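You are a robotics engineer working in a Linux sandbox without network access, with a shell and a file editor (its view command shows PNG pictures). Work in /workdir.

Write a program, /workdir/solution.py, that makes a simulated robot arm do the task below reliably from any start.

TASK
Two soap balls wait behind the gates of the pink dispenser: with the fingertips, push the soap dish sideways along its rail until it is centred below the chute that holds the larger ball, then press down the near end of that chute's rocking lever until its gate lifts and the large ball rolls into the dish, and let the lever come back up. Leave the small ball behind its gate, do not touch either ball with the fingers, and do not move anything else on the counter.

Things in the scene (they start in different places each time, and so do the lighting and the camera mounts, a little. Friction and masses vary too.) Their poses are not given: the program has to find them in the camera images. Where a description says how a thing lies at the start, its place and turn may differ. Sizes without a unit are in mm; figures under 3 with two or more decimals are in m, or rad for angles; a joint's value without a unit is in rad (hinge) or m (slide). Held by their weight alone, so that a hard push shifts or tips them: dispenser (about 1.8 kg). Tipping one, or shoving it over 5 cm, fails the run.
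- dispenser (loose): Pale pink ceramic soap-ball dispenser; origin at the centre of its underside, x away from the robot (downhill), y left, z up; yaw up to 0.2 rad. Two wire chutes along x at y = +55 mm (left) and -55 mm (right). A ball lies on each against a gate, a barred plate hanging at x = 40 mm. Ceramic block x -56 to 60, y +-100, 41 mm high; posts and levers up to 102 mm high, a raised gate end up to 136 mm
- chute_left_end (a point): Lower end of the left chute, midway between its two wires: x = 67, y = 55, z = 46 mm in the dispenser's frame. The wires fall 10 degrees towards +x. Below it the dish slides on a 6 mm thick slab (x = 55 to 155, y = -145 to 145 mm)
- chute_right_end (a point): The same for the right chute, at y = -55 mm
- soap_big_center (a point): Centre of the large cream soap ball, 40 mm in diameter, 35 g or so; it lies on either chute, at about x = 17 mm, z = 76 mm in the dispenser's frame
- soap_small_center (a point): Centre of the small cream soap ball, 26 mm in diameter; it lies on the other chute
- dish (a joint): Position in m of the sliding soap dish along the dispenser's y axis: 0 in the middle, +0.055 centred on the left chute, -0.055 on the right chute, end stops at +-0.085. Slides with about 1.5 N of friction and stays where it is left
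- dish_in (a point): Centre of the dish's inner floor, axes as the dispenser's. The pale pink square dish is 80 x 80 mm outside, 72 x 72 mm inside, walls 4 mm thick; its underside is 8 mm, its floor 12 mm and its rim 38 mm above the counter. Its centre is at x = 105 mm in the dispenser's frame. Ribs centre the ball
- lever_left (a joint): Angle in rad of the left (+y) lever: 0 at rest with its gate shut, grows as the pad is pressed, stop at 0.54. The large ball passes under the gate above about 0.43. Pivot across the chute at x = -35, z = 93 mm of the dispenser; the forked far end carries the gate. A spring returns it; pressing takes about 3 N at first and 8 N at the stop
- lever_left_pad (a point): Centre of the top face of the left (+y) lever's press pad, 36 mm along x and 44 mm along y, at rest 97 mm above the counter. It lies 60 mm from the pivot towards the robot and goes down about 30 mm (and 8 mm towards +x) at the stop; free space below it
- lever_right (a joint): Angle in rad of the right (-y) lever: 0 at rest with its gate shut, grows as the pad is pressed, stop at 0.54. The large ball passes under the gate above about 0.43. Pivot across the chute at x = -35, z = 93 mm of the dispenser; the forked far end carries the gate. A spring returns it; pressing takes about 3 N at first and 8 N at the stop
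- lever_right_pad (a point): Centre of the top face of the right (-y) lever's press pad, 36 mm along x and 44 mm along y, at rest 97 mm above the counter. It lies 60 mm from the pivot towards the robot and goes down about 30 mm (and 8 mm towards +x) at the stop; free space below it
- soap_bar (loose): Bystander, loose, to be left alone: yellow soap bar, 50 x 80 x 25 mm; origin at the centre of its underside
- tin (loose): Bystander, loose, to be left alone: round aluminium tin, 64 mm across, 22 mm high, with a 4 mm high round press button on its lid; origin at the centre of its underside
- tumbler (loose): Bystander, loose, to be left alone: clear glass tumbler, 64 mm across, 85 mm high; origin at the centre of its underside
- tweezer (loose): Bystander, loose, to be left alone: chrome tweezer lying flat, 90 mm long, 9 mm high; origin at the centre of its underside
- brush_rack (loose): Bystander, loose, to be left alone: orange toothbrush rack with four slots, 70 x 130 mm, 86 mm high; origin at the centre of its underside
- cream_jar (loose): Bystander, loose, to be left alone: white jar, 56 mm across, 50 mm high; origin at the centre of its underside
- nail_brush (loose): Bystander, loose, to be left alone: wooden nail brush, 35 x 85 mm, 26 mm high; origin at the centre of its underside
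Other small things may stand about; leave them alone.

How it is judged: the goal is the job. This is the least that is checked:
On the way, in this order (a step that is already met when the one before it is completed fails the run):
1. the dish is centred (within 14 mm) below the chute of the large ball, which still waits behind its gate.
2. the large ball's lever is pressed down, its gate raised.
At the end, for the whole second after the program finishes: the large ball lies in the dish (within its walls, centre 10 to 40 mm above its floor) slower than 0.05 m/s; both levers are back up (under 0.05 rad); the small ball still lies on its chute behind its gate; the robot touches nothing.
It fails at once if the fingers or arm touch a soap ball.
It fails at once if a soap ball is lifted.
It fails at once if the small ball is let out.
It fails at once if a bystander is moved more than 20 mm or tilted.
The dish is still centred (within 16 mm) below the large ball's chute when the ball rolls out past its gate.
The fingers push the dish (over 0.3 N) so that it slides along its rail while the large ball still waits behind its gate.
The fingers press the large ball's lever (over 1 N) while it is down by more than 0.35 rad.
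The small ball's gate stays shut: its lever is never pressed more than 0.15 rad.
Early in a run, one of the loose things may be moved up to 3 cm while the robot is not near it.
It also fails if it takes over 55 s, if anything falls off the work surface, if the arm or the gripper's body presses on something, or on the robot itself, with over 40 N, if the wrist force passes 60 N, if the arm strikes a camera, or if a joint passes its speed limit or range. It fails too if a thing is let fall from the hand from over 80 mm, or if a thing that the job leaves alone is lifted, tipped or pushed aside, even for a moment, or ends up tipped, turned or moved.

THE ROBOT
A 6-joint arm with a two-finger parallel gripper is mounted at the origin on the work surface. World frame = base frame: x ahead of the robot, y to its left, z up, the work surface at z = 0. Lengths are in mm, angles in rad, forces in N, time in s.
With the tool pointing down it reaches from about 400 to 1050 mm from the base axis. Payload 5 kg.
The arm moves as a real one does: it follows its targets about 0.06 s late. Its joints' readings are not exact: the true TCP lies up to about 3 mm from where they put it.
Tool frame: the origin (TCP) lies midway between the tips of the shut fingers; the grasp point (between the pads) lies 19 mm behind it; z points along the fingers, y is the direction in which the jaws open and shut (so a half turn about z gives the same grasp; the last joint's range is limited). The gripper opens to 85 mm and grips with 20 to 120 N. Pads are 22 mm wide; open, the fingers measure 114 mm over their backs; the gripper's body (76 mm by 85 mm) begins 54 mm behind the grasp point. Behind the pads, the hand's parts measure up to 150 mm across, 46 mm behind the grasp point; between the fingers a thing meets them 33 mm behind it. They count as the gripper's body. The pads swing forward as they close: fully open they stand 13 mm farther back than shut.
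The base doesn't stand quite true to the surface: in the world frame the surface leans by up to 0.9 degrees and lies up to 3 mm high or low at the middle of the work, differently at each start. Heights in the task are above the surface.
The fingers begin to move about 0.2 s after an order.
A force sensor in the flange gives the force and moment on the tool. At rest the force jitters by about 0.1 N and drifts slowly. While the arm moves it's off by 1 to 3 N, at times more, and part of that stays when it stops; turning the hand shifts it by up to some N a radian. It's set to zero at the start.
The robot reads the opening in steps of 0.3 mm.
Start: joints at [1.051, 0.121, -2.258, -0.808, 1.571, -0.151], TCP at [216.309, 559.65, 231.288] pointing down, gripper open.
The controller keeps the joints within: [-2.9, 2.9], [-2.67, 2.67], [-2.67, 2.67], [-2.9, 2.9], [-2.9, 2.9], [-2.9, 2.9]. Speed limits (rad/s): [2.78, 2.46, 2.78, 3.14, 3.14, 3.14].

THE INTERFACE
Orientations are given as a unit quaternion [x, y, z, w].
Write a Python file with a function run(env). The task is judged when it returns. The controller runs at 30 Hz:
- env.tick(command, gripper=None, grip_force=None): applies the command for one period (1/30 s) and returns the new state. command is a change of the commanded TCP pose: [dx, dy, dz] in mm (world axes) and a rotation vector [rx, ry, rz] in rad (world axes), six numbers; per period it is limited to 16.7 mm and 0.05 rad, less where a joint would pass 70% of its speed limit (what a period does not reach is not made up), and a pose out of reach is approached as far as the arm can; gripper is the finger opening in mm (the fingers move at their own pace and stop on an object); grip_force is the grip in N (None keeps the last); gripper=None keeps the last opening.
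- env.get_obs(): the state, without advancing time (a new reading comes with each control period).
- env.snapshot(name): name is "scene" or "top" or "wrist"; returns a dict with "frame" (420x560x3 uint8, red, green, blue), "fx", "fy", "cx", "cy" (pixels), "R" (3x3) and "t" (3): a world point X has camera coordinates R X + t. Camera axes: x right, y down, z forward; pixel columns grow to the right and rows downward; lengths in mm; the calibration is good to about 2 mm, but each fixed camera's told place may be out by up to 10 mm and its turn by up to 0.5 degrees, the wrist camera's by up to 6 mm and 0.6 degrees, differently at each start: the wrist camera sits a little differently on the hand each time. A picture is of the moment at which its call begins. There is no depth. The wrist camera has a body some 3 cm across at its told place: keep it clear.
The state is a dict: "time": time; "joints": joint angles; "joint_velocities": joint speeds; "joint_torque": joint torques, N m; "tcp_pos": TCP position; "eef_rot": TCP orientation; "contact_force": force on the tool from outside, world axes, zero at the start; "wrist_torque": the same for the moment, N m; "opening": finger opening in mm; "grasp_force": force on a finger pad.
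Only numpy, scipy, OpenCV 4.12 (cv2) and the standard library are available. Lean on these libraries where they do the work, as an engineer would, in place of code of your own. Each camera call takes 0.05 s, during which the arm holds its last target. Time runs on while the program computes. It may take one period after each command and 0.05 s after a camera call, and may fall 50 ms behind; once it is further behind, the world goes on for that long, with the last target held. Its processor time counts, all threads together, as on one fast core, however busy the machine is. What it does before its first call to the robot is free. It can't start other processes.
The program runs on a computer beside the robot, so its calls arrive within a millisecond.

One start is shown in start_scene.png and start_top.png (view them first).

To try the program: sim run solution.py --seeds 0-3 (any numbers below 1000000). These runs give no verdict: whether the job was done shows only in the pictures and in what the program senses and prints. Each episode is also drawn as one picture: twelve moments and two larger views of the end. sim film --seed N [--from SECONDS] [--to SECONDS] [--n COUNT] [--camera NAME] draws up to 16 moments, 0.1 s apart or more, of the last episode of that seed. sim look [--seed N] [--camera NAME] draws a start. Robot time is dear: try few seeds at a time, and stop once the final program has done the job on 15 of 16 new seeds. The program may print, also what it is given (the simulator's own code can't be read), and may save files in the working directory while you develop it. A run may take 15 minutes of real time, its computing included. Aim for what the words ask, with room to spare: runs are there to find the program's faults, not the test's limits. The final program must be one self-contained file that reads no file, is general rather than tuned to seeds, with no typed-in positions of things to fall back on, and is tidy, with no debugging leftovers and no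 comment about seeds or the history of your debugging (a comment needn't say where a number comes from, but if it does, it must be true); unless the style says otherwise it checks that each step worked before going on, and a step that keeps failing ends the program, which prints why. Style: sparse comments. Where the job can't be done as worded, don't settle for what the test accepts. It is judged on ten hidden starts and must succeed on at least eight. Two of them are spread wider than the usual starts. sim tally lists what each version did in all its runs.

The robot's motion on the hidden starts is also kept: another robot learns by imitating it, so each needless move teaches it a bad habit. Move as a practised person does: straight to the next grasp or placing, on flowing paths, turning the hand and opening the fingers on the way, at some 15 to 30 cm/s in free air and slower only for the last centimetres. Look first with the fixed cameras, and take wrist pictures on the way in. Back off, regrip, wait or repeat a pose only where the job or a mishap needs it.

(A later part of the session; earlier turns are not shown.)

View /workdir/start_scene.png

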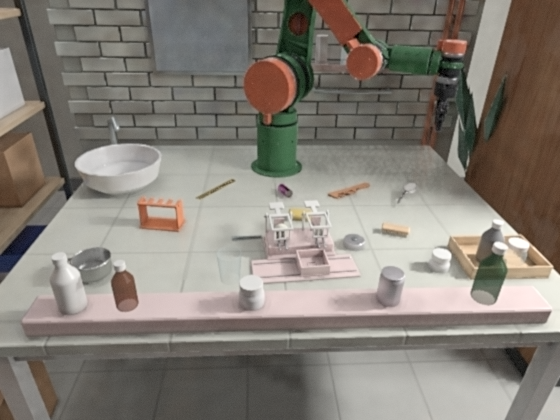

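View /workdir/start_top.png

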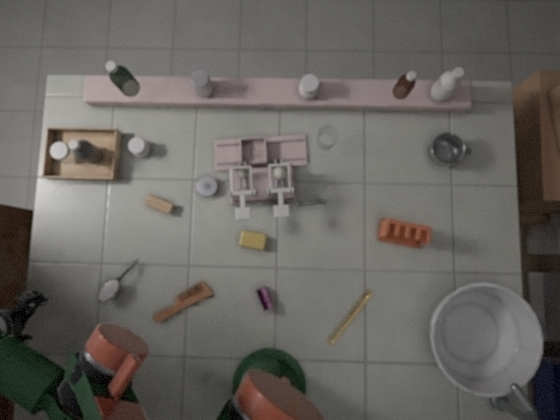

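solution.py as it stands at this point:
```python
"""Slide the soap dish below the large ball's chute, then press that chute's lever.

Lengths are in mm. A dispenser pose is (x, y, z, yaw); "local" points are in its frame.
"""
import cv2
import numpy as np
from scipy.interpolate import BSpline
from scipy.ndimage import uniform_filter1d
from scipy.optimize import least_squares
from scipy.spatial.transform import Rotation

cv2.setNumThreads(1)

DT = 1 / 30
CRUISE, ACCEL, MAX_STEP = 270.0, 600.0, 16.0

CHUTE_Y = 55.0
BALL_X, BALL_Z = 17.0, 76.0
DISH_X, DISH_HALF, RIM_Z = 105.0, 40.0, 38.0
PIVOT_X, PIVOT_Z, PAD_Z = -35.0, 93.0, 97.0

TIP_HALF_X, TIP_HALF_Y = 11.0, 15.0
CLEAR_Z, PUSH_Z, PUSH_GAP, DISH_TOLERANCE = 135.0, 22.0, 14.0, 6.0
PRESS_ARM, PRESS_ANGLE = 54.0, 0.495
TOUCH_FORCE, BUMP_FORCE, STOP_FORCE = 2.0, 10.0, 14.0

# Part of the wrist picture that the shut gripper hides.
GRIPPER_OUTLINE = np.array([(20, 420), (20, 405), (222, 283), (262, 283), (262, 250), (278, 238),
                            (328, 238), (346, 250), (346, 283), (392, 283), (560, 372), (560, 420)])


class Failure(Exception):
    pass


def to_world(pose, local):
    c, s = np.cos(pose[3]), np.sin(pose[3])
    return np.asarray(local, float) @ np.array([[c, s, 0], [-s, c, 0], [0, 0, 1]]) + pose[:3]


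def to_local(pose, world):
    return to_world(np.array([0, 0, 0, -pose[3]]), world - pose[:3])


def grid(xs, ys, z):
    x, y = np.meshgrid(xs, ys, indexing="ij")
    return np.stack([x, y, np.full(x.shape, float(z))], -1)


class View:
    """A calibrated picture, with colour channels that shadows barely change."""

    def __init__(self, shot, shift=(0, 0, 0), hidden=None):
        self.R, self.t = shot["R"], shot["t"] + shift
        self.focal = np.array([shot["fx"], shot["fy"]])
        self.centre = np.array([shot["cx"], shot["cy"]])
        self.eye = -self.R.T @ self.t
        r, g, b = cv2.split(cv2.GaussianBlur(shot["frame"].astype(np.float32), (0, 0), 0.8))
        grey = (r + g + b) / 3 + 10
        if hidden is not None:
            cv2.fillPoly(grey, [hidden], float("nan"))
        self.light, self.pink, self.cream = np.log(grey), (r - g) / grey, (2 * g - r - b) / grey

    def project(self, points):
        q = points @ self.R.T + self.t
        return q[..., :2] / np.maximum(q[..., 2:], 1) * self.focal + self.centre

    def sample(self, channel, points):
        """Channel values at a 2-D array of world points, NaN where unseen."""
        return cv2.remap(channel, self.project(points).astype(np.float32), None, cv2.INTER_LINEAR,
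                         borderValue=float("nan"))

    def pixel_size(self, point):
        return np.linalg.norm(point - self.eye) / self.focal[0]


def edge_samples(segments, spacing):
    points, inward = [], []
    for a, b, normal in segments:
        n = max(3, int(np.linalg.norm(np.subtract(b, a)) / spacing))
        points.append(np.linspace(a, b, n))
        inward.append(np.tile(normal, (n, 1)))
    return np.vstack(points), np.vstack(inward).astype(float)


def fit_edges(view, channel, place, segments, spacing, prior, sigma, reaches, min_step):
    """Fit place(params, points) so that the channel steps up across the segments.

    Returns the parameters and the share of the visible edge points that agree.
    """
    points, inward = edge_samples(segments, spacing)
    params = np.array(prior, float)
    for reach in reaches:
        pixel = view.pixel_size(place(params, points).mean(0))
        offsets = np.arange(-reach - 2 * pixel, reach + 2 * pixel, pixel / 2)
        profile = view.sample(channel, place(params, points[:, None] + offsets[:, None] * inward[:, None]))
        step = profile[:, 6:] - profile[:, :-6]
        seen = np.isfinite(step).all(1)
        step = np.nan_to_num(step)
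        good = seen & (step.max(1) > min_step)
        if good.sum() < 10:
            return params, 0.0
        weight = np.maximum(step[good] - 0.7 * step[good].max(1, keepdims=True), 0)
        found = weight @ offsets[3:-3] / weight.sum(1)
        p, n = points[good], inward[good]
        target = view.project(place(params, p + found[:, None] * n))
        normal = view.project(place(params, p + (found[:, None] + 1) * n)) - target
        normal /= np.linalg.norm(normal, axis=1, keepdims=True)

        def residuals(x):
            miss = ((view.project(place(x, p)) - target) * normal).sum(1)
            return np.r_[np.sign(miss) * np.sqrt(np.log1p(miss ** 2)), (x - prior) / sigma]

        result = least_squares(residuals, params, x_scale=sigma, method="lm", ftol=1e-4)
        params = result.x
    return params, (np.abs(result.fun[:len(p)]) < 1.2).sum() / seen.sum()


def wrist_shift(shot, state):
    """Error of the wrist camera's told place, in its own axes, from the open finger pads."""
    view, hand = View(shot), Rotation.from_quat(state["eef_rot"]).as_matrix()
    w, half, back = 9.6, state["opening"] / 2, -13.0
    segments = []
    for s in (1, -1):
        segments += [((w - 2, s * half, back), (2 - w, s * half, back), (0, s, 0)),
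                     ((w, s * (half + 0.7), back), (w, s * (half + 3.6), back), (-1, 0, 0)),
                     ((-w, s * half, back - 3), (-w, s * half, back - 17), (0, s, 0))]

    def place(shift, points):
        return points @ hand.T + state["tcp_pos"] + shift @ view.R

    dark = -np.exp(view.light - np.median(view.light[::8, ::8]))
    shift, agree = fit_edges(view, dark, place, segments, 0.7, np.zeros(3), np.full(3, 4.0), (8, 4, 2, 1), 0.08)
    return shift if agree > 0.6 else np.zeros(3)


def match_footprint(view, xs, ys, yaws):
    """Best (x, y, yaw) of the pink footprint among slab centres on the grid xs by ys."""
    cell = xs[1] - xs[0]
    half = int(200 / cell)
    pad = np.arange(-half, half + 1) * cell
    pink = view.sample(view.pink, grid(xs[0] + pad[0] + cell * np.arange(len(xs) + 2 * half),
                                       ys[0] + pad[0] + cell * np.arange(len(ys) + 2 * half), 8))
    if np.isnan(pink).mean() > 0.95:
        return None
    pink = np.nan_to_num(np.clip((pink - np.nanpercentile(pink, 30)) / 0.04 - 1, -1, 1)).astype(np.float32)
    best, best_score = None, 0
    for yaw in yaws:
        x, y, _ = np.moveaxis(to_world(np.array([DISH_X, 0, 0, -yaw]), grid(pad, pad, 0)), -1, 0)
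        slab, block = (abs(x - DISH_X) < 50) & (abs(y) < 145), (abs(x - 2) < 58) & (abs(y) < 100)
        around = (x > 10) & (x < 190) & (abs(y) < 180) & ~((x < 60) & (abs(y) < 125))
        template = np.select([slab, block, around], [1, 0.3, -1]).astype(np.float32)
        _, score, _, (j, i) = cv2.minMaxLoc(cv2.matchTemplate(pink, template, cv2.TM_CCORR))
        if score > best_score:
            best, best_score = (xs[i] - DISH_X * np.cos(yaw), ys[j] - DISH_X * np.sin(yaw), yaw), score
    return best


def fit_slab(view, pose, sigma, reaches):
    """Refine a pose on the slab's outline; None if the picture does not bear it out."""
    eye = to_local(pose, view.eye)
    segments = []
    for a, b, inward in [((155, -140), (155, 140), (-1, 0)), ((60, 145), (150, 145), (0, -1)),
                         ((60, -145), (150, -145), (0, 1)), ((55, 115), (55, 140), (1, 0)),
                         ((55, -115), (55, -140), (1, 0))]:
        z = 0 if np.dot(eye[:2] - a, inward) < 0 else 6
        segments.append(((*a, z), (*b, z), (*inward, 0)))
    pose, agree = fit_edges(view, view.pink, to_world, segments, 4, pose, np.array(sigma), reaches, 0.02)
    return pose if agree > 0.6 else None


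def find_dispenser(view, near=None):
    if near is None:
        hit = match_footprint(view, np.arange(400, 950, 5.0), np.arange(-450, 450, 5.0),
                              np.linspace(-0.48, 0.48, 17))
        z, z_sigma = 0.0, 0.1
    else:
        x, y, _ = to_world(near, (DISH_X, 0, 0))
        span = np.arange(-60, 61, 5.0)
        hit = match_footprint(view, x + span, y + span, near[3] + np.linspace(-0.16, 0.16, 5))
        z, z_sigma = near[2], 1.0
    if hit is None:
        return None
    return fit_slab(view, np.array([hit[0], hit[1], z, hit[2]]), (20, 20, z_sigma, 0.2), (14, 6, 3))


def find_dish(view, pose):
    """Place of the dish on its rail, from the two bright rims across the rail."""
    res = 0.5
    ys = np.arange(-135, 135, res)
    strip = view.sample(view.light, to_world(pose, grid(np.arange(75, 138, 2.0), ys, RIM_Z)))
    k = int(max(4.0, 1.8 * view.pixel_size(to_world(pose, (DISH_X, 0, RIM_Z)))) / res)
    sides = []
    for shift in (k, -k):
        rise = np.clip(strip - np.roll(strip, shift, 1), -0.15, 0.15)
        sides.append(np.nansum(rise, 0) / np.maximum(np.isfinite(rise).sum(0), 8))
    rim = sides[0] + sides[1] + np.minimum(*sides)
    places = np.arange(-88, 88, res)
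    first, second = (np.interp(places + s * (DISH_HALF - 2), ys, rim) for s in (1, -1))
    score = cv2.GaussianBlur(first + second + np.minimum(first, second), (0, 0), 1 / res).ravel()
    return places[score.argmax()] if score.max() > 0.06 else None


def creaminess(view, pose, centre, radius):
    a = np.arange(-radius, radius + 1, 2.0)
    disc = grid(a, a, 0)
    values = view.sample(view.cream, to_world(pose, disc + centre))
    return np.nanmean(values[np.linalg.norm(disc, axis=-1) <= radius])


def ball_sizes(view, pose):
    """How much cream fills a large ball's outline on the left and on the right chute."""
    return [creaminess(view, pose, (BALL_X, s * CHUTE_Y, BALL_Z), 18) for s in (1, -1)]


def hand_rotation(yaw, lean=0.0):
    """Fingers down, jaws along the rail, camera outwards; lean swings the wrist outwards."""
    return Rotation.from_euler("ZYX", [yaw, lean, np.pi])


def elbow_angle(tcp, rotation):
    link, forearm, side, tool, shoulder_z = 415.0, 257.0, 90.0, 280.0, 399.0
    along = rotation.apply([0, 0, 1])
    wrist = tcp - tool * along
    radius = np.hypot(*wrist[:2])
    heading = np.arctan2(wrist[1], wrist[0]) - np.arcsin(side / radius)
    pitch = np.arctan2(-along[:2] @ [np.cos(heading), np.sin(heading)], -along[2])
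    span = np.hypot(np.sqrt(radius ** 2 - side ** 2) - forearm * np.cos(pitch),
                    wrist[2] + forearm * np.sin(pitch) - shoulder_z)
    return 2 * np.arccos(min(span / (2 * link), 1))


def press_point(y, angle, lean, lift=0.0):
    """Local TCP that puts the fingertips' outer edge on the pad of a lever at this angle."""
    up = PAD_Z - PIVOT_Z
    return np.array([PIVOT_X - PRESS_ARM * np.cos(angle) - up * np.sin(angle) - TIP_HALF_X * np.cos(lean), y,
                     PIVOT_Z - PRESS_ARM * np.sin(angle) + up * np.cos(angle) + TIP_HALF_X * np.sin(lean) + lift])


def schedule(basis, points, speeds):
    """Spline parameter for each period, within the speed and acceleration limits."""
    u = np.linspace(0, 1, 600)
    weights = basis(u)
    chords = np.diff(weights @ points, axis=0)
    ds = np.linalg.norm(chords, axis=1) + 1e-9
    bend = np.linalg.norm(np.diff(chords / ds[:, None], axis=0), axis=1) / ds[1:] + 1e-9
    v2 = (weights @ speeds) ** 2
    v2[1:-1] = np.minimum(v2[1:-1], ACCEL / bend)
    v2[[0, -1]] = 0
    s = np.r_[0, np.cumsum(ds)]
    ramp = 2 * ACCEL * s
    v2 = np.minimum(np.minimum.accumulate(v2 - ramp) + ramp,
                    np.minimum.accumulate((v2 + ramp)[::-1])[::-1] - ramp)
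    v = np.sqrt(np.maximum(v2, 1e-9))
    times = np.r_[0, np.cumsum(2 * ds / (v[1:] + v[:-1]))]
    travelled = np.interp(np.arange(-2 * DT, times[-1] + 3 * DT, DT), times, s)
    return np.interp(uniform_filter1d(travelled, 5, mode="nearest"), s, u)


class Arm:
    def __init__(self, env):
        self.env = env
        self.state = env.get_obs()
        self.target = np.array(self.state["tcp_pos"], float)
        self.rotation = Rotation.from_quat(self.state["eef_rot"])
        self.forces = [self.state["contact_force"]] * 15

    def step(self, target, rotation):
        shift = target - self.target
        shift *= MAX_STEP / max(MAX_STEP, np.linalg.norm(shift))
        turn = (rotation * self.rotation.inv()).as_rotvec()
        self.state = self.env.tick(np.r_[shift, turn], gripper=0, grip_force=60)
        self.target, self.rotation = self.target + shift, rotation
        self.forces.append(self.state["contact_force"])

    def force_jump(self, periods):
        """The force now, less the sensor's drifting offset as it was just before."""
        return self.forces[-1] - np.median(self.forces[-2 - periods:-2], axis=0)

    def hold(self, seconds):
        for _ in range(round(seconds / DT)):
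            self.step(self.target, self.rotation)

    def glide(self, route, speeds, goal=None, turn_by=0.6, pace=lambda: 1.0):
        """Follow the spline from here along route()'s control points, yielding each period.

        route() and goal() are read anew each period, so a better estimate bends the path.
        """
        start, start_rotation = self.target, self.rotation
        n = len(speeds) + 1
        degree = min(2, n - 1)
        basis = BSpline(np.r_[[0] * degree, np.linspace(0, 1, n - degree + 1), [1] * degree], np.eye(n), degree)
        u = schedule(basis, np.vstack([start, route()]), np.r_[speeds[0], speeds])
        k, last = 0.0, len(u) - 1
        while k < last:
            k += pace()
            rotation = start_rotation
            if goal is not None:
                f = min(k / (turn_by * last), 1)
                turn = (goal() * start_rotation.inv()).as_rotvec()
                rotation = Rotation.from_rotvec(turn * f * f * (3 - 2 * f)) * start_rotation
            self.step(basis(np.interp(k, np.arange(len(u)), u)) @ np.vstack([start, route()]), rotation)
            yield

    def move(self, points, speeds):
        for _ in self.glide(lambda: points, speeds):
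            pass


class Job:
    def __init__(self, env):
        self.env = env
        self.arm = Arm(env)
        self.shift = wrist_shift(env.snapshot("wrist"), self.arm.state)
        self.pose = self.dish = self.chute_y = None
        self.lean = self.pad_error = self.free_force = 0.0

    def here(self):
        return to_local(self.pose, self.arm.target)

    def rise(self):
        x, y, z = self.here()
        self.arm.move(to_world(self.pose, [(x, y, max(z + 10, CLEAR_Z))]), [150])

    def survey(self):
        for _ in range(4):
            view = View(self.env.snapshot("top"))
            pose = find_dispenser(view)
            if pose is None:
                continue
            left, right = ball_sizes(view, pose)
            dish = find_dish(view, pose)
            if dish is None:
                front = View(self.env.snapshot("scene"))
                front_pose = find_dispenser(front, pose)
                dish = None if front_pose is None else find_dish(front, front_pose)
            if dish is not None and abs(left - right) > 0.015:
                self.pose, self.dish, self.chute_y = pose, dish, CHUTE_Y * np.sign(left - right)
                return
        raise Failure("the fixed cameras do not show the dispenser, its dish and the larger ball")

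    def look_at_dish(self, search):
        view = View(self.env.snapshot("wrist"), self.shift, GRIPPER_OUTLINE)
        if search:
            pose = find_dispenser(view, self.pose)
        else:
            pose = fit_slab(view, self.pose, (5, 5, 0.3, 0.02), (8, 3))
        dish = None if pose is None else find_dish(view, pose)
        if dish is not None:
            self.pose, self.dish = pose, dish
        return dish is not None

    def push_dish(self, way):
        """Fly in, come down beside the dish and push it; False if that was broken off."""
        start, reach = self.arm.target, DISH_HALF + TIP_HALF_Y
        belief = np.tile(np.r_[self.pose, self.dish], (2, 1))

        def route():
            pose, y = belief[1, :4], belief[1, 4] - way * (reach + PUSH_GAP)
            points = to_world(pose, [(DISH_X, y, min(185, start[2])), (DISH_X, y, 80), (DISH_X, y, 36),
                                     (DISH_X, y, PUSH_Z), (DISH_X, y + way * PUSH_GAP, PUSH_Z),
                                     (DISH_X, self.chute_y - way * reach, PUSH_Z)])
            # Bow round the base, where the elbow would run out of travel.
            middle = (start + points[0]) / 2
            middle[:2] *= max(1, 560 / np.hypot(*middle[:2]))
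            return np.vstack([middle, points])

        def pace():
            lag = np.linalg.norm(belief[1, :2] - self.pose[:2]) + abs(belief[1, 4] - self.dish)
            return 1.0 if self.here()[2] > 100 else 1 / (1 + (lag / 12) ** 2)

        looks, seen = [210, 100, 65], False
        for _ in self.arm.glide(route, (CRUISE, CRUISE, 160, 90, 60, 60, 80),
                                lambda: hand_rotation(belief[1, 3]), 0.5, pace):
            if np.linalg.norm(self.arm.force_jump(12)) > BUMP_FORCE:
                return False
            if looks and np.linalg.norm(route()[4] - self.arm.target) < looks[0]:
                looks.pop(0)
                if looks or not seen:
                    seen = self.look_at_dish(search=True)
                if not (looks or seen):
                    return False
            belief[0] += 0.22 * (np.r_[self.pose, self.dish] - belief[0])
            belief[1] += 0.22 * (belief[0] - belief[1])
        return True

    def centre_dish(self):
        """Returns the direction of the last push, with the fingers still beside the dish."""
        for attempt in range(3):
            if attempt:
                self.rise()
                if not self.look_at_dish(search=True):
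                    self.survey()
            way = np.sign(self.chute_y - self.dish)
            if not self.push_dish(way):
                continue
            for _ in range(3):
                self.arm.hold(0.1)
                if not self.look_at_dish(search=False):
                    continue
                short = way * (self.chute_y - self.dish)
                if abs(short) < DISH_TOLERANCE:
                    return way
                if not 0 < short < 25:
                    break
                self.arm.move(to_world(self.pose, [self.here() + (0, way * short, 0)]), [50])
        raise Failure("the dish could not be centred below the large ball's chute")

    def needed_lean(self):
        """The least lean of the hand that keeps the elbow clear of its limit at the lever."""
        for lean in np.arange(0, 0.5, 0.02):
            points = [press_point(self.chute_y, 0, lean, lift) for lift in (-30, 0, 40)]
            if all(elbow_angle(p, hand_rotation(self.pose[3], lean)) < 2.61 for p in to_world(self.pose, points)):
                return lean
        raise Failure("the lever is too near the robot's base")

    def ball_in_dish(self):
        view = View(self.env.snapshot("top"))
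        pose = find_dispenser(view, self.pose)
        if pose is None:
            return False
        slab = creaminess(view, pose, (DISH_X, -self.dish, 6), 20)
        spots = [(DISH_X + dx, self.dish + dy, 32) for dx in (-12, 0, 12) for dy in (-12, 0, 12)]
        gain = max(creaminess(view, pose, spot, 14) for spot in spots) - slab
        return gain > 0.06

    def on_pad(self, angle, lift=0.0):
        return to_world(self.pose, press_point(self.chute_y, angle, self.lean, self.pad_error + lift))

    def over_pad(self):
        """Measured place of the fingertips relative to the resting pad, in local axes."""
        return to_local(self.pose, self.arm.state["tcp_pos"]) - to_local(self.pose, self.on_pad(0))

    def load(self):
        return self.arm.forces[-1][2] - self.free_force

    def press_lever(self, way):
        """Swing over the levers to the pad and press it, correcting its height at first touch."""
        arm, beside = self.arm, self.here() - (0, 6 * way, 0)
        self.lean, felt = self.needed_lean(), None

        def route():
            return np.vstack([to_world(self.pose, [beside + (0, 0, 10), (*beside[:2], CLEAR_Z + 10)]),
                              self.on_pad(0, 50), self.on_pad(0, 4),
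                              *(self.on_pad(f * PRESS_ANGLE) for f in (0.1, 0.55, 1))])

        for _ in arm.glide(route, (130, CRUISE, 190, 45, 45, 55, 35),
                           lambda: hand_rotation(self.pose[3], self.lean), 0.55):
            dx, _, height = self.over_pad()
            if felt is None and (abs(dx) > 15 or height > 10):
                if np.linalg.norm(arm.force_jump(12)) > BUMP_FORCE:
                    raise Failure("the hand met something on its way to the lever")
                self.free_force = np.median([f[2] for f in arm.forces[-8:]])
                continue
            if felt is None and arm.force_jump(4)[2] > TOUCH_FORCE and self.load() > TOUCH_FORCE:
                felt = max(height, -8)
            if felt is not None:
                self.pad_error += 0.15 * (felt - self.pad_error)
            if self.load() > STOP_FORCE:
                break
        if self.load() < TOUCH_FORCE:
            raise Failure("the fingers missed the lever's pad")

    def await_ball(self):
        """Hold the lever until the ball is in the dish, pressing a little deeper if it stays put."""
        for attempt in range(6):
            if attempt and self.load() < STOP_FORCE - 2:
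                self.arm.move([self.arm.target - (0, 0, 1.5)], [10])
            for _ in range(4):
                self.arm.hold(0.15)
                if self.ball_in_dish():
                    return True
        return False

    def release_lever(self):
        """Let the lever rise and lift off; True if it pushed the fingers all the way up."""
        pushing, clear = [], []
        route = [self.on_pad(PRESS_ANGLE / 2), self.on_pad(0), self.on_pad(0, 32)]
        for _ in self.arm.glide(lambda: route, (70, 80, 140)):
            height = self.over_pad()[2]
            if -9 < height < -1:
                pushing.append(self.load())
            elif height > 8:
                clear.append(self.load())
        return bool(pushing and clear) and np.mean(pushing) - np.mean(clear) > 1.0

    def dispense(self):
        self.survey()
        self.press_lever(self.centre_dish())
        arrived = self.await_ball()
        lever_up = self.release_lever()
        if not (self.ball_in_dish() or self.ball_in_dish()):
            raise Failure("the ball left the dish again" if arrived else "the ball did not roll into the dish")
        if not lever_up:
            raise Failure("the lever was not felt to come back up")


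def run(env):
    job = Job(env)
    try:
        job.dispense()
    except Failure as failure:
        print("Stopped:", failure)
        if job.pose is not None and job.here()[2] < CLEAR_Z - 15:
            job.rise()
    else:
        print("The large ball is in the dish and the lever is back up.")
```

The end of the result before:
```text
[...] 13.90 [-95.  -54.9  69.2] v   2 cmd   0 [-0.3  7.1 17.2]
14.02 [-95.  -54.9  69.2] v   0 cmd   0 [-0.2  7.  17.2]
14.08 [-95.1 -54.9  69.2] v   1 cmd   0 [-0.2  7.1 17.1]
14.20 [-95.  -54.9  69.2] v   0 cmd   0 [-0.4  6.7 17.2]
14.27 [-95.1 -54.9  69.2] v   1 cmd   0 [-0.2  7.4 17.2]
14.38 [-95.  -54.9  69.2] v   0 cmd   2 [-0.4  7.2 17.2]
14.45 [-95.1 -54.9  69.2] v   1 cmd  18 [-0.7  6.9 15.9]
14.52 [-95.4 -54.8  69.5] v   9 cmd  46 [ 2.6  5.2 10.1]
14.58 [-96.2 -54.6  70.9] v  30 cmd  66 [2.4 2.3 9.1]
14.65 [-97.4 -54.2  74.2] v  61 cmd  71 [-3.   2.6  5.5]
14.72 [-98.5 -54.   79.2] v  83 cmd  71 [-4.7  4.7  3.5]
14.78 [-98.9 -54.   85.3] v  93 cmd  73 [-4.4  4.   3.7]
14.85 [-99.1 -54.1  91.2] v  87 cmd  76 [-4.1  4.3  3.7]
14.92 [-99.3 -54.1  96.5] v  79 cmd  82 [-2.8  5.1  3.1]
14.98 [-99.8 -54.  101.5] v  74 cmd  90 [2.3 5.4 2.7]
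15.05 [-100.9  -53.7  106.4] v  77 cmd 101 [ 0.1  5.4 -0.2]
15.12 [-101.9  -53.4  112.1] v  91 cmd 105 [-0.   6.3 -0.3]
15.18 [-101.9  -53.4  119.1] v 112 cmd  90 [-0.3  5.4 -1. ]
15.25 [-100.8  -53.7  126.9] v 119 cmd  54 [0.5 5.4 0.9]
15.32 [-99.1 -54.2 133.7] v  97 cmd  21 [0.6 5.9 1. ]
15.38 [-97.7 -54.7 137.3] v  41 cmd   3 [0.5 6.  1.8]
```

```bash
cd /workdir; cat > mv.py <<'E'
import sys,pickle
from solution import *
np.set_printoptions(precision=3,suppress=True)
for h in sys.argv[1:]:
  d=pickle.load(open(f'data/r_{h}.pkl','rb'));p0=None;print(h,d['pose'])
  for n,s,o in d['shots']:
    if n=='top':
        v=View(s);p=find_dispenser(v,p0);p0=p if p0 is None else p0
        print(round(o['time'],2),p-p0,find_dish(v,p))
E
python3 mv.py 2f1414 8a18bb a19525
```

```text
2f1414 [535.178 -78.694  -1.286  -0.165]
0.05 [0. 0. 0. 0.] 2.5
8.75 [ 1.74   1.736  0.403 -0.004] -51.0
8.93 [ 3.081  1.988  0.4   -0.002] -51.0
9.12 [ 3.036  1.422  0.427 -0.   ] -50.0
9.3 [ 3.032  1.757  0.444 -0.   ] -50.5
9.82 [2.997 1.675 0.43  0.   ] -50.5
10.0 [2.942 1.364 0.417 0.003] -50.5
10.18 [3.261 2.049 0.454 0.001] -51.0
10.37 [2.838 1.443 0.397 0.001] -50.5
10.88 [2.842 1.463 0.463 0.001] -50.5
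11.07 [ 2.985  1.464  0.434 -0.   ] -50.5
11.25 [2.96  1.467 0.437 0.001] -50.5
11.43 [2.98  1.418 0.471 0.   ] -50.0
11.95 [2.858 1.555 0.448 0.   ] -50.5
12.13 [2.888 1.349 0.421 0.001] -50.5
12.32 [2.882 1.329 0.404 0.001] -50.5
12.5 [2.792 1.232 0.477 0.002] -50.0
13.02 [2.947 1.536 0.455 0.   ] -50.5
13.2 [ 2.915  1.608  0.42  -0.   ] -50.5
13.38 [ 3.027  1.702  0.468 -0.001] -50.5
13.57 [ 3.18   1.778  0.478 -0.001] -50.5
13.75 [2.925 1.449 0.418 0.001] -50.5
13.93 [2.871 1.476 0.509 0.002] -50.5
14.12 [3.182 1.395 0.435 0.001] -50.5
14.3 [2.867 1.722 0.492 0.   ] -50.5
15.42 [5.265 1.756 0.412 0.001] -50.5
15.47 [5.219 1.541 0.43  0.002] -50.5
15.52 [5.27  1.394 0.483 0.007] -50.5
8a18bb [610.569 -71.602  -2.425   0.034]
0.05 [0. 0. 0. 0.] 5.0
8.45 [ 0.092 -1.692  0.646  0.016] 62.5
9.43 [ 2.387 -1.576  0.649  0.006] 61.0
9.48 [ 2.57  -1.584  0.663  0.008] 61.0
a19525 [494.24  170.85   -3.983   0.183]
0.05 [0. 0. 0. 0.] None
7.5 [-0.031 -1.31   0.547  0.01 ] 58.0
8.48 [ 2.4   -0.785  0.561 -0.   ] 58.5
8.53 [ 2.508 -0.497  0.531 -0.002] 58.5
```

```bash
cd /workdir; cat > pad.py <<'E'
import sys,pickle
from solution import *
np.set_printoptions(precision=3,suppress=True)
def padfit(d):
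    v=View(d['shots'][-1][1],d['shift'],GRIPPER_OUTLINE);seg=[];p=d['pose']
    for y in(55,-55):
        seg+=[((-110,y+22,97),(-80,y+22,97),(0,-1,0)),((-110,y-22,97),(-80,y-22,97),(0,1,0)),((-113,y-19,97),(-113,y+19,97),(1,0,0)),((-77,y+9,97),(-77,y+20,97),(-1,0,0)),((-77,y-9,97),(-77,y-20,97),(-1,0,0))]
    q,a=fit_edges(v,v.light,to_world,seg,2,p,np.array([10,10,5,.02]),(8,4,2),.02)
    return to_local(p,to_world(q,(-95,0,97)))-(-95,0,97),round(a,2)
if __name__=='__main__':
  ims=[]
  for h in sys.argv[1:]:
    d=pickle.load(open(f'data/r_{h}.pkl','rb'));print(h,padfit(d))
    a,b=d['shots'][1][1]['frame'],d['shots'][-3][1]['frame'];u,v=View(d['shots'][1][1]).project(to_world(d['pose'],(60,0,0))).astype(int)
    ims.append(np.hstack([cv2.resize(i[v-45:v+45,u-65:u+65,::-1],None,fx=4.5,fy=4.5,interpolation=cv2.INTER_CUBIC) for i in(a,b,(128+2*(b.astype(int)-a)).clip(0,255).astype('u1'))]))
  cv2.imwrite('z.png',np.vstack(ims))
E
python3 pad.py 2f1414 8a18bb a19525
```

View /workdir/z.png

```text
2f1414 (array([ 3.852,  3.495, -0.663]), np.float64(0.65))
8a18bb (array([-0.289,  2.338, -6.92 ]), np.float64(0.71))
a19525 (array([ 3.725,  0.472, -0.488]), np.float64(0.9))
```

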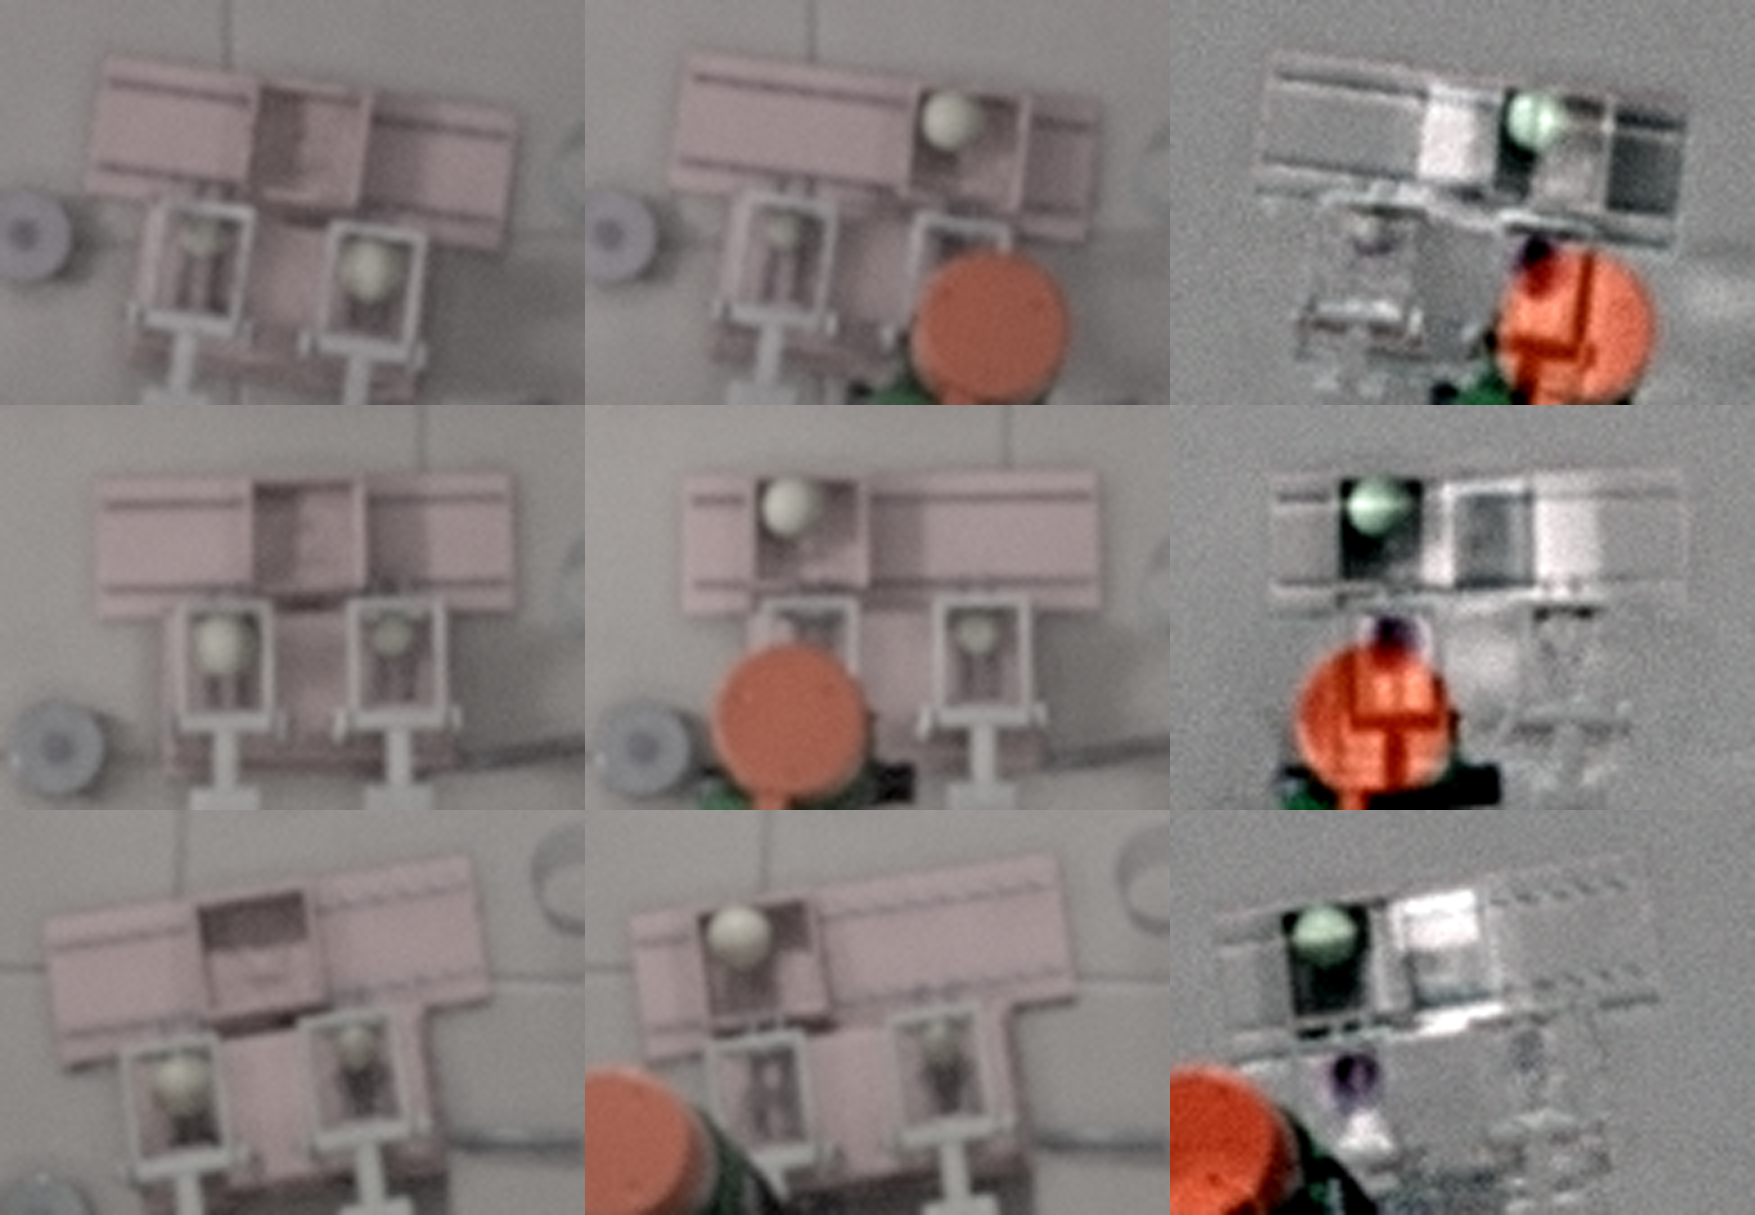

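```bash
cd /workdir; python3 - <<'E'
s=open('solution.py').read()
def rep(a,b):
    global s
    assert a in s,a
    s=s.replace(a,b)
rep("PIVOT_X, PIVOT_Z, PAD_Z = -35.0, 93.0, 97.0\n","PAD_Z = 97.0\n")
rep("PRESS_ARM, PRESS_ANGLE = 54.0, 0.495\n","PRESS_X, PRESS_DEPTH = -84.0, 27.5\n")
a=s.index("def press_point");b=s.index("def schedule")
s=s[:a]+'''def press_point(y, lean, up, back=0.0):
    """Local TCP that puts the fingertips' leading edge this far above and behind its spot on a pad."""
    return np.array([PRESS_X - back - TIP_HALF_X * np.cos(lean), y, PAD_Z + up + TIP_HALF_X * np.sin(lean)])


'''+s[b:]
rep("[press_point(self.chute_y, 0, lean, lift) for lift in (-30, 0, 40)]","[press_point(self.chute_y, lean, up, 8) for up in (-30, 0, 40)]")
rep('''    def on_pad(self, angle, lift=0.0):
        return to_world(self.pose, press_point(self.chute_y, angle, self.lean, self.pad_error + lift))''','''    def on_pad(self, up, back=0.0):
        return to_world(self.pose, press_point(self.chute_y, self.lean, self.pad_error + up, back))''')
rep('''        def route():
            return np.vstack([to_world(self.pose, [beside + (0, 0, 10), (*beside[:2], CLEAR_Z + 10)]),
                              self.on_pad(0, 50), self.on_pad(0, 4),
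                              *(self.on_pad(f * PRESS_ANGLE) for f in (0.1, 0.55, 1))])

        for _ in arm.glide(route, (130, CRUISE, 190, 45, 45, 55, 35),''','''        # The tips drift back along the pad as it tilts; sliding forwards would drag the dispenser.
        def route():
            return np.vstack([to_world(self.pose, [beside + (0, 0, 10), (*beside[:2], CLEAR_Z + 10)]),
                              self.on_pad(50, -3), self.on_pad(4), self.on_pad(-6, 1.5),
                              self.on_pad(-18, 2), self.on_pad(-PRESS_DEPTH, 2.5)])

        for _ in arm.glide(route, (130, CRUISE, 190, 45, 45, 50, 20),''')
rep('''            if self.load() > STOP_FORCE:
                break''','''            if self.load() > STOP_FORCE:
                arm.step(np.r_[arm.target[:2], arm.state["tcp_pos"][2]], arm.rotation)
                break''')
rep("route = [self.on_pad(PRESS_ANGLE / 2), self.on_pad(0), self.on_pad(0, 32)]","route = [self.on_pad(-15, 11), self.on_pad(0, 13), self.on_pad(30, 14)]")
rep("for dx in (-12, 0, 12) for dy in (-12, 0, 12)","for dx in (-8, 4, 16) for dy in (-14, 0, 14)")
rep("points = [press_point(self.chute_y, lean, up, 8) for up in (-30, 0, 40)]","points = [press_point(self.chute_y, lean, up, 14) for up in (-30, 0, 40)]")
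rep("< 2.61","< 2.62")
open('solution.py','w').write(s)
E
cat solution.py wrap.txt > dbg.py; sim run dbg.py --seeds 5-7;  python3 mv.py 0aaf01 ec3d38 6ab1e0
```

```text
seed 5: ran (11.2 s)
  peaks (forces smoothed over 0.04 s; joint_speed as a share of its limit): {'wrist_N': 9.47, 'joint_speed': 0.22}
  printed:
    survey [519.7   131.619   0.007  -0.097] -9.5 55.0 [ 0.8 -4.1  1.1]
    look 2.4 True [520.25  133.77   -0.467  -0.095] -12.5 tcp [ 28.3  23.6 194.7]
    look 3.18 True [521.394 132.435   0.413  -0.092] -13.0 tcp [104.3 -82.3 127.2]
    look 5.4 True [520.497 131.866   0.215  -0.092] 55.5 tcp [106.    1.5  22.4]
    ball 8.65 True over [ -3.3  -0.6 -28.1] load 7.1 paderr -0.4 lean 0.08
    ball 9.7 True over [-12.4   0.4  34.5] load 0.3 paderr -0.4 lean 0.08
    The large ball is in the dish and the lever is back up.
    moved [ 0.568 -1.098  0.908  0.009]
    0aaf01 T 9.75 elbow -2.623
seed 6: ran (11.72 s)
  peaks (forces smoothed over 0.04 s; joint_speed as a share of its limit): {'wrist_N': 9.67, 'joint_speed': 0.23}
  printed:
    survey [ 536.73  -152.602    0.007   -0.044] 18.0 55.0 [ 1.1  1.8 -4.6]
    look 3.28 True [ 536.914 -149.667   -2.711   -0.05 ] 17.5 tcp [ 59.1  74.7 193.9]
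    look 4.07 True [ 536.735 -150.569   -2.304   -0.049] 17.5 tcp [104.8 -52.  130.7]
    look 5.92 True [ 536.54  -151.46    -2.603   -0.048] 57.0 tcp [105.    2.   22.3]
    ball 9.17 True over [ -1.7   0.  -26.8] load 7.1 paderr 2.8 lean 0.14
    ball 10.22 True over [-12.   -0.4  35. ] load 0.8 paderr 2.8 lean 0.14
    The large ball is in the dish and the lever is back up.
    moved [ 0.917 -0.218 -1.887  0.001]
    ec3d38 T 10.27 elbow -2.632
seed 7: ran (10.73 s)
  peaks (forces smoothed over 0.04 s; joint_speed as a share of its limit): {'wrist_N': 9.68, 'joint_speed': 0.25}
  printed:
    survey [589.864 136.712   0.009  -0.111] -11.5 -55.0 [-2.3  1.  -2. ]
    look 2.23 True [588.897 138.098   0.589  -0.109] -12.5 tcp [ -6.7 123.6 194.9]
    look 3.02 True [589.441 136.664   0.247  -0.106] -12.5 tcp [105.4  56.6 129. ]
    look 4.93 True [589.113 136.841  -0.088  -0.104] -54.0 tcp [105.3  -0.9  22.9]
    ball 8.18 True over [ -1.8   0.4 -26.8] load 6.5 paderr 0.4 lean 0.00
    ball 9.23 True over [-9.9  0.3 36.8] load 0.1 paderr 0.4 lean 0.00
    The large ball is in the dish and the lever is back up.
    moved [ 0.896 -0.048  0.791 -0.005]
    6ab1e0 T 9.28 elbow -2.607
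seed 5 drawn, picture: /workdir/pics/film_20_5.png
seed 6 drawn, picture: /workdir/pics/film_20_6.png
seed 7 drawn, picture: /workdir/pics/film_20_7.png
3 run
0aaf01 [520.497 131.866   0.215  -0.092]
0.05 [0. 0. 0. 0.] -9.5
8.65 [ 0.654 -0.845  0.779  0.007] 56.5
9.7 [ 0.817 -1.127  0.726  0.008] 56.5
9.75 [ 0.63  -1.07   0.701  0.009] 56.5
ec3d38 [ 536.54  -151.46    -2.603   -0.048]
0.05 [0. 0. 0. 0.] None
9.17 [0.14  0.105 0.592 0.002] 59.0
10.22 [ 0.271  0.202  0.656 -0.001] 59.0
10.27 [0.193 0.024 0.671 0.002] 59.0
6ab1e0 [589.113 136.841  -0.088  -0.104]
0.05 [0. 0. 0. 0.] -11.5
8.18 [ 0.383  0.631  0.863 -0.008] -53.5
9.23 [ 0.624  0.018  0.896 -0.005] -52.5
9.28 [ 0.87  -0.018  0.888 -0.005] -52.5
```

```bash
cd /workdir; python3 - <<'E'
s=open('solution.py').read()
a='''                if not self.look_at_dish(search=True):
                    self.survey()
'''
assert a in s
s=s.replace(a,a+'''                elif abs(self.chute_y - self.dish) < DISH_TOLERANCE:
                    return 0
''')
s=s.replace('"""Returns the direction of the last push, with the fingers still beside the dish."""','"""Returns the direction of the last push if the fingers still touch the dish, else 0."""')
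open('solution.py','w').write(s)
E
cat > fake.py <<'E'
from solution import *
import solution,pickle,glob,itertools
np.set_printoptions(precision=2,suppress=True)
for h in('a19525','2f1414','ec3d38'):
    d=pickle.load(open(f'data/r_{h}.pkl','rb'))
    print('elbow model err',max(abs(elbow_angle(o['tcp_pos'],Rotation.from_quat(o['eef_rot']))+o['joints'][2]) for _,o in d['ticks']))
class F:
    def __init__(s):s.p=np.array([216.3,559.6,231.3]);s.r=Rotation.from_quat([.8248,.5655,0,0]);s.L=[];s.w=0
    def get_obs(s):return dict(tcp_pos=s.p,eef_rot=s.r.as_quat(),contact_force=np.zeros(3))
    def tick(s,c,**k):s.p=s.p+c[:3];s.r=Rotation.from_rotvec(c[3:])*s.r;s.L.append((s.p,s.r));s.w=max(s.w,np.linalg.norm(c[3:]));return s.get_obs()
    def snapshot(s,n):pass
solution.wrist_shift=lambda *a:0
for r in (460,490,560,680):
  out=[]
  for b,yaw,cy,dish in itertools.product((-.55,0,.55),(-.3,.3),(55,-55),(-30,30)):
    e=F();j=Job(e);j.pose=np.array([r*np.cos(b),r*np.sin(b),0,yaw]);j.dish=dish;j.chute_y=cy;j.look_at_dish=lambda search:True
    w=np.sign(cy-dish);j.push_dish(w);n=len(e.L)
    try:j.press_lever(w)
    except Failure as f:
        if 'near' in str(f):print('near',r,b,yaw,cy);continue
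    j.release_lever()
    el=[elbow_angle(*x) for x in e.L];P=np.array([to_local(j.pose,p) for p,_ in e.L])
    over=P[(P[:,0]<80)&(P[:,0]>-75)&(abs(P[:,1])<130)]
    out.append((max(el[:n]),max(el[n:]),j.lean,-over[:,2].min(),e.w,len(e.L)/30))
  print(r,np.max(out,0))
E
python3 fake.py
cat > marg.py <<'E'
import solution,pickle,glob,inspect
from solution import *
src=inspect.getsource(find_dish).replace("return places[score.argmax()] if score.max() > 0.06 else None","b=places[score.argmax()];return b,round(score.max(),2),round(score[abs(places-b)>6].max(),2)")
exec(src)
for f in sorted(glob.glob('data/r_*')):
    d=pickle.load(open(f,'rb'));o=[]
    for n,s,_ in d['shots'][1:-3]:
        if n=='wrist':
            v=View(s,d['shift'],GRIPPER_OUTLINE);p=find_dispenser(v,d['pose']);o.append(None if p is None else '%.1f %.2f/%.2f'%find_dish(v,p))
    v=View(d['shots'][1][1]);p=find_dispenser(v);l,r=ball_sizes(v,p)
    print(f[7:13],o,'top %.1f %.2f/%.2f'%find_dish(v,p),'ball %.3f'%(l-r))
E
python3 marg.py
```

```text
elbow model err 0.020807159751274007
elbow model err 0.018766987586221084
elbow model err 0.018355038593156348
near 460 -0.55 0.3 55
near 460 -0.55 0.3 55
near 460 0.55 -0.3 -55
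near 460 0.55 -0.3 -55
460 [   2.63    2.61    0.44 -134.46    0.04   10.73]
near 490 -0.55 0.3 55
near 490 -0.55 0.3 55
490 [   2.58    2.62    0.46 -134.06    0.04   10.8 ]
560 [   2.56    2.62    0.18 -133.98    0.04   10.93]
680 [   2.57    2.41    0.   -133.98    0.04   11.23]
0aaf01 ['-12.5 0.97/0.38', '-13.0 0.79/0.26', '54.5 0.64/0.35'] top -9.5 0.38/0.11 ball 0.056
2f1414 ['0.5 0.62/0.22', '1.0 0.95/0.56', '-52.0 0.60/0.33'] top 2.5 0.31/0.13 ball -0.061
6ab1e0 ['-12.5 0.99/0.38', '-12.5 1.02/0.42', '-54.0 0.50/0.37'] top -11.5 0.52/0.18 ball -0.040
8a18bb ['2.0 0.97/0.39', '1.5 0.85/0.34', '57.5 0.50/0.38'] top 5.0 0.43/0.21 ball 0.048
a19525 ['1.0 0.86/0.36', '1.5 0.95/0.54', '56.5 0.69/0.28'] top 3.0 0.06/0.05 ball 0.051
ec3d38 ['17.5 1.14/0.36', '17.5 0.83/0.43', '56.5 0.41/0.24'] top -18.0 0.03/0.03 ball 0.043
```

```bash
cd /workdir; sed -i 's/round(score\[abs(places-b)>6\].max(),2)"/round(score[abs(places-b)>6].max(),2),places[abs(places-b)>6][score[abs(places-b)>6].argmax()]"/; s#%.2f/%.2f#%.2f/%.2f@%.0f#g' marg.py; python3 marg.py; python3 - <<'E'
from solution import *
import pickle,glob,inspect
O=[o for f in glob.glob('data/r_*') for _,o in pickle.load(open(f,'rb'))['ticks'][::4]]
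src=inspect.getsource(elbow_angle).replace("tcp, rotation)","tcp, rotation,P)").replace("415.0, 257.0, 90.0, 280.0, 399.0","P");exec(src)
R=[Rotation.from_quat(o['eef_rot']) for o in O]
r=least_squares(lambda P:[elbow_angle(o['tcp_pos'],q,np.r_[P[:2],90.3,P[2:]])+o['joints'][2] for o,q in zip(O,R)],[415,257,280,399]);print(r.x,abs(r.fun).max())
ims=[]
for f in sorted(glob.glob('data/r_*')):
    d=pickle.load(open(f,'rb'));ims.append([s for n,s,_ in d['shots'][:-3] if n=='wrist'][-1]['frame'][...,::-1].copy());cv2.polylines(ims[-1],[GRIPPER_OUTLINE],True,(0,0,255))
cv2.imwrite('z.png',np.vstack([np.hstack(ims[:3]),np.hstack(ims[3:6])]))
E
```

View /workdir/z.png

```text
0aaf01 ['-12.5 0.97/0.38@63', '-13.0 0.79/0.26@-46', '54.5 0.64/0.35@-22'] top -9.5 0.38/0.11@-85 ball 0.056
2f1414 ['0.5 0.62/0.22@-76', '1.0 0.95/0.56@-76', '-52.0 0.60/0.33@26'] top 2.5 0.31/0.13@-74 ball -0.061
6ab1e0 ['-12.5 0.99/0.38@64', '-12.5 1.02/0.42@64', '-54.0 0.50/0.37@-74'] top -11.5 0.52/0.18@66 ball -0.040
8a18bb ['2.0 0.97/0.39@78', '1.5 0.85/0.34@-75', '57.5 0.50/0.38@78'] top 5.0 0.43/0.21@-72 ball 0.048
a19525 ['1.0 0.86/0.36@78', '1.5 0.95/0.54@78', '56.5 0.69/0.28@78'] top 3.0 0.06/0.05@80 ball 0.051
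ec3d38 ['17.5 1.14/0.36@-59', '17.5 0.83/0.43@-59', '56.5 0.41/0.24@-20'] top -18.0 0.03/0.03@-62 ball 0.043
[414.43733134 257.55804506 231.53474271 349.07478385] 3.1115192280495307e-06
```

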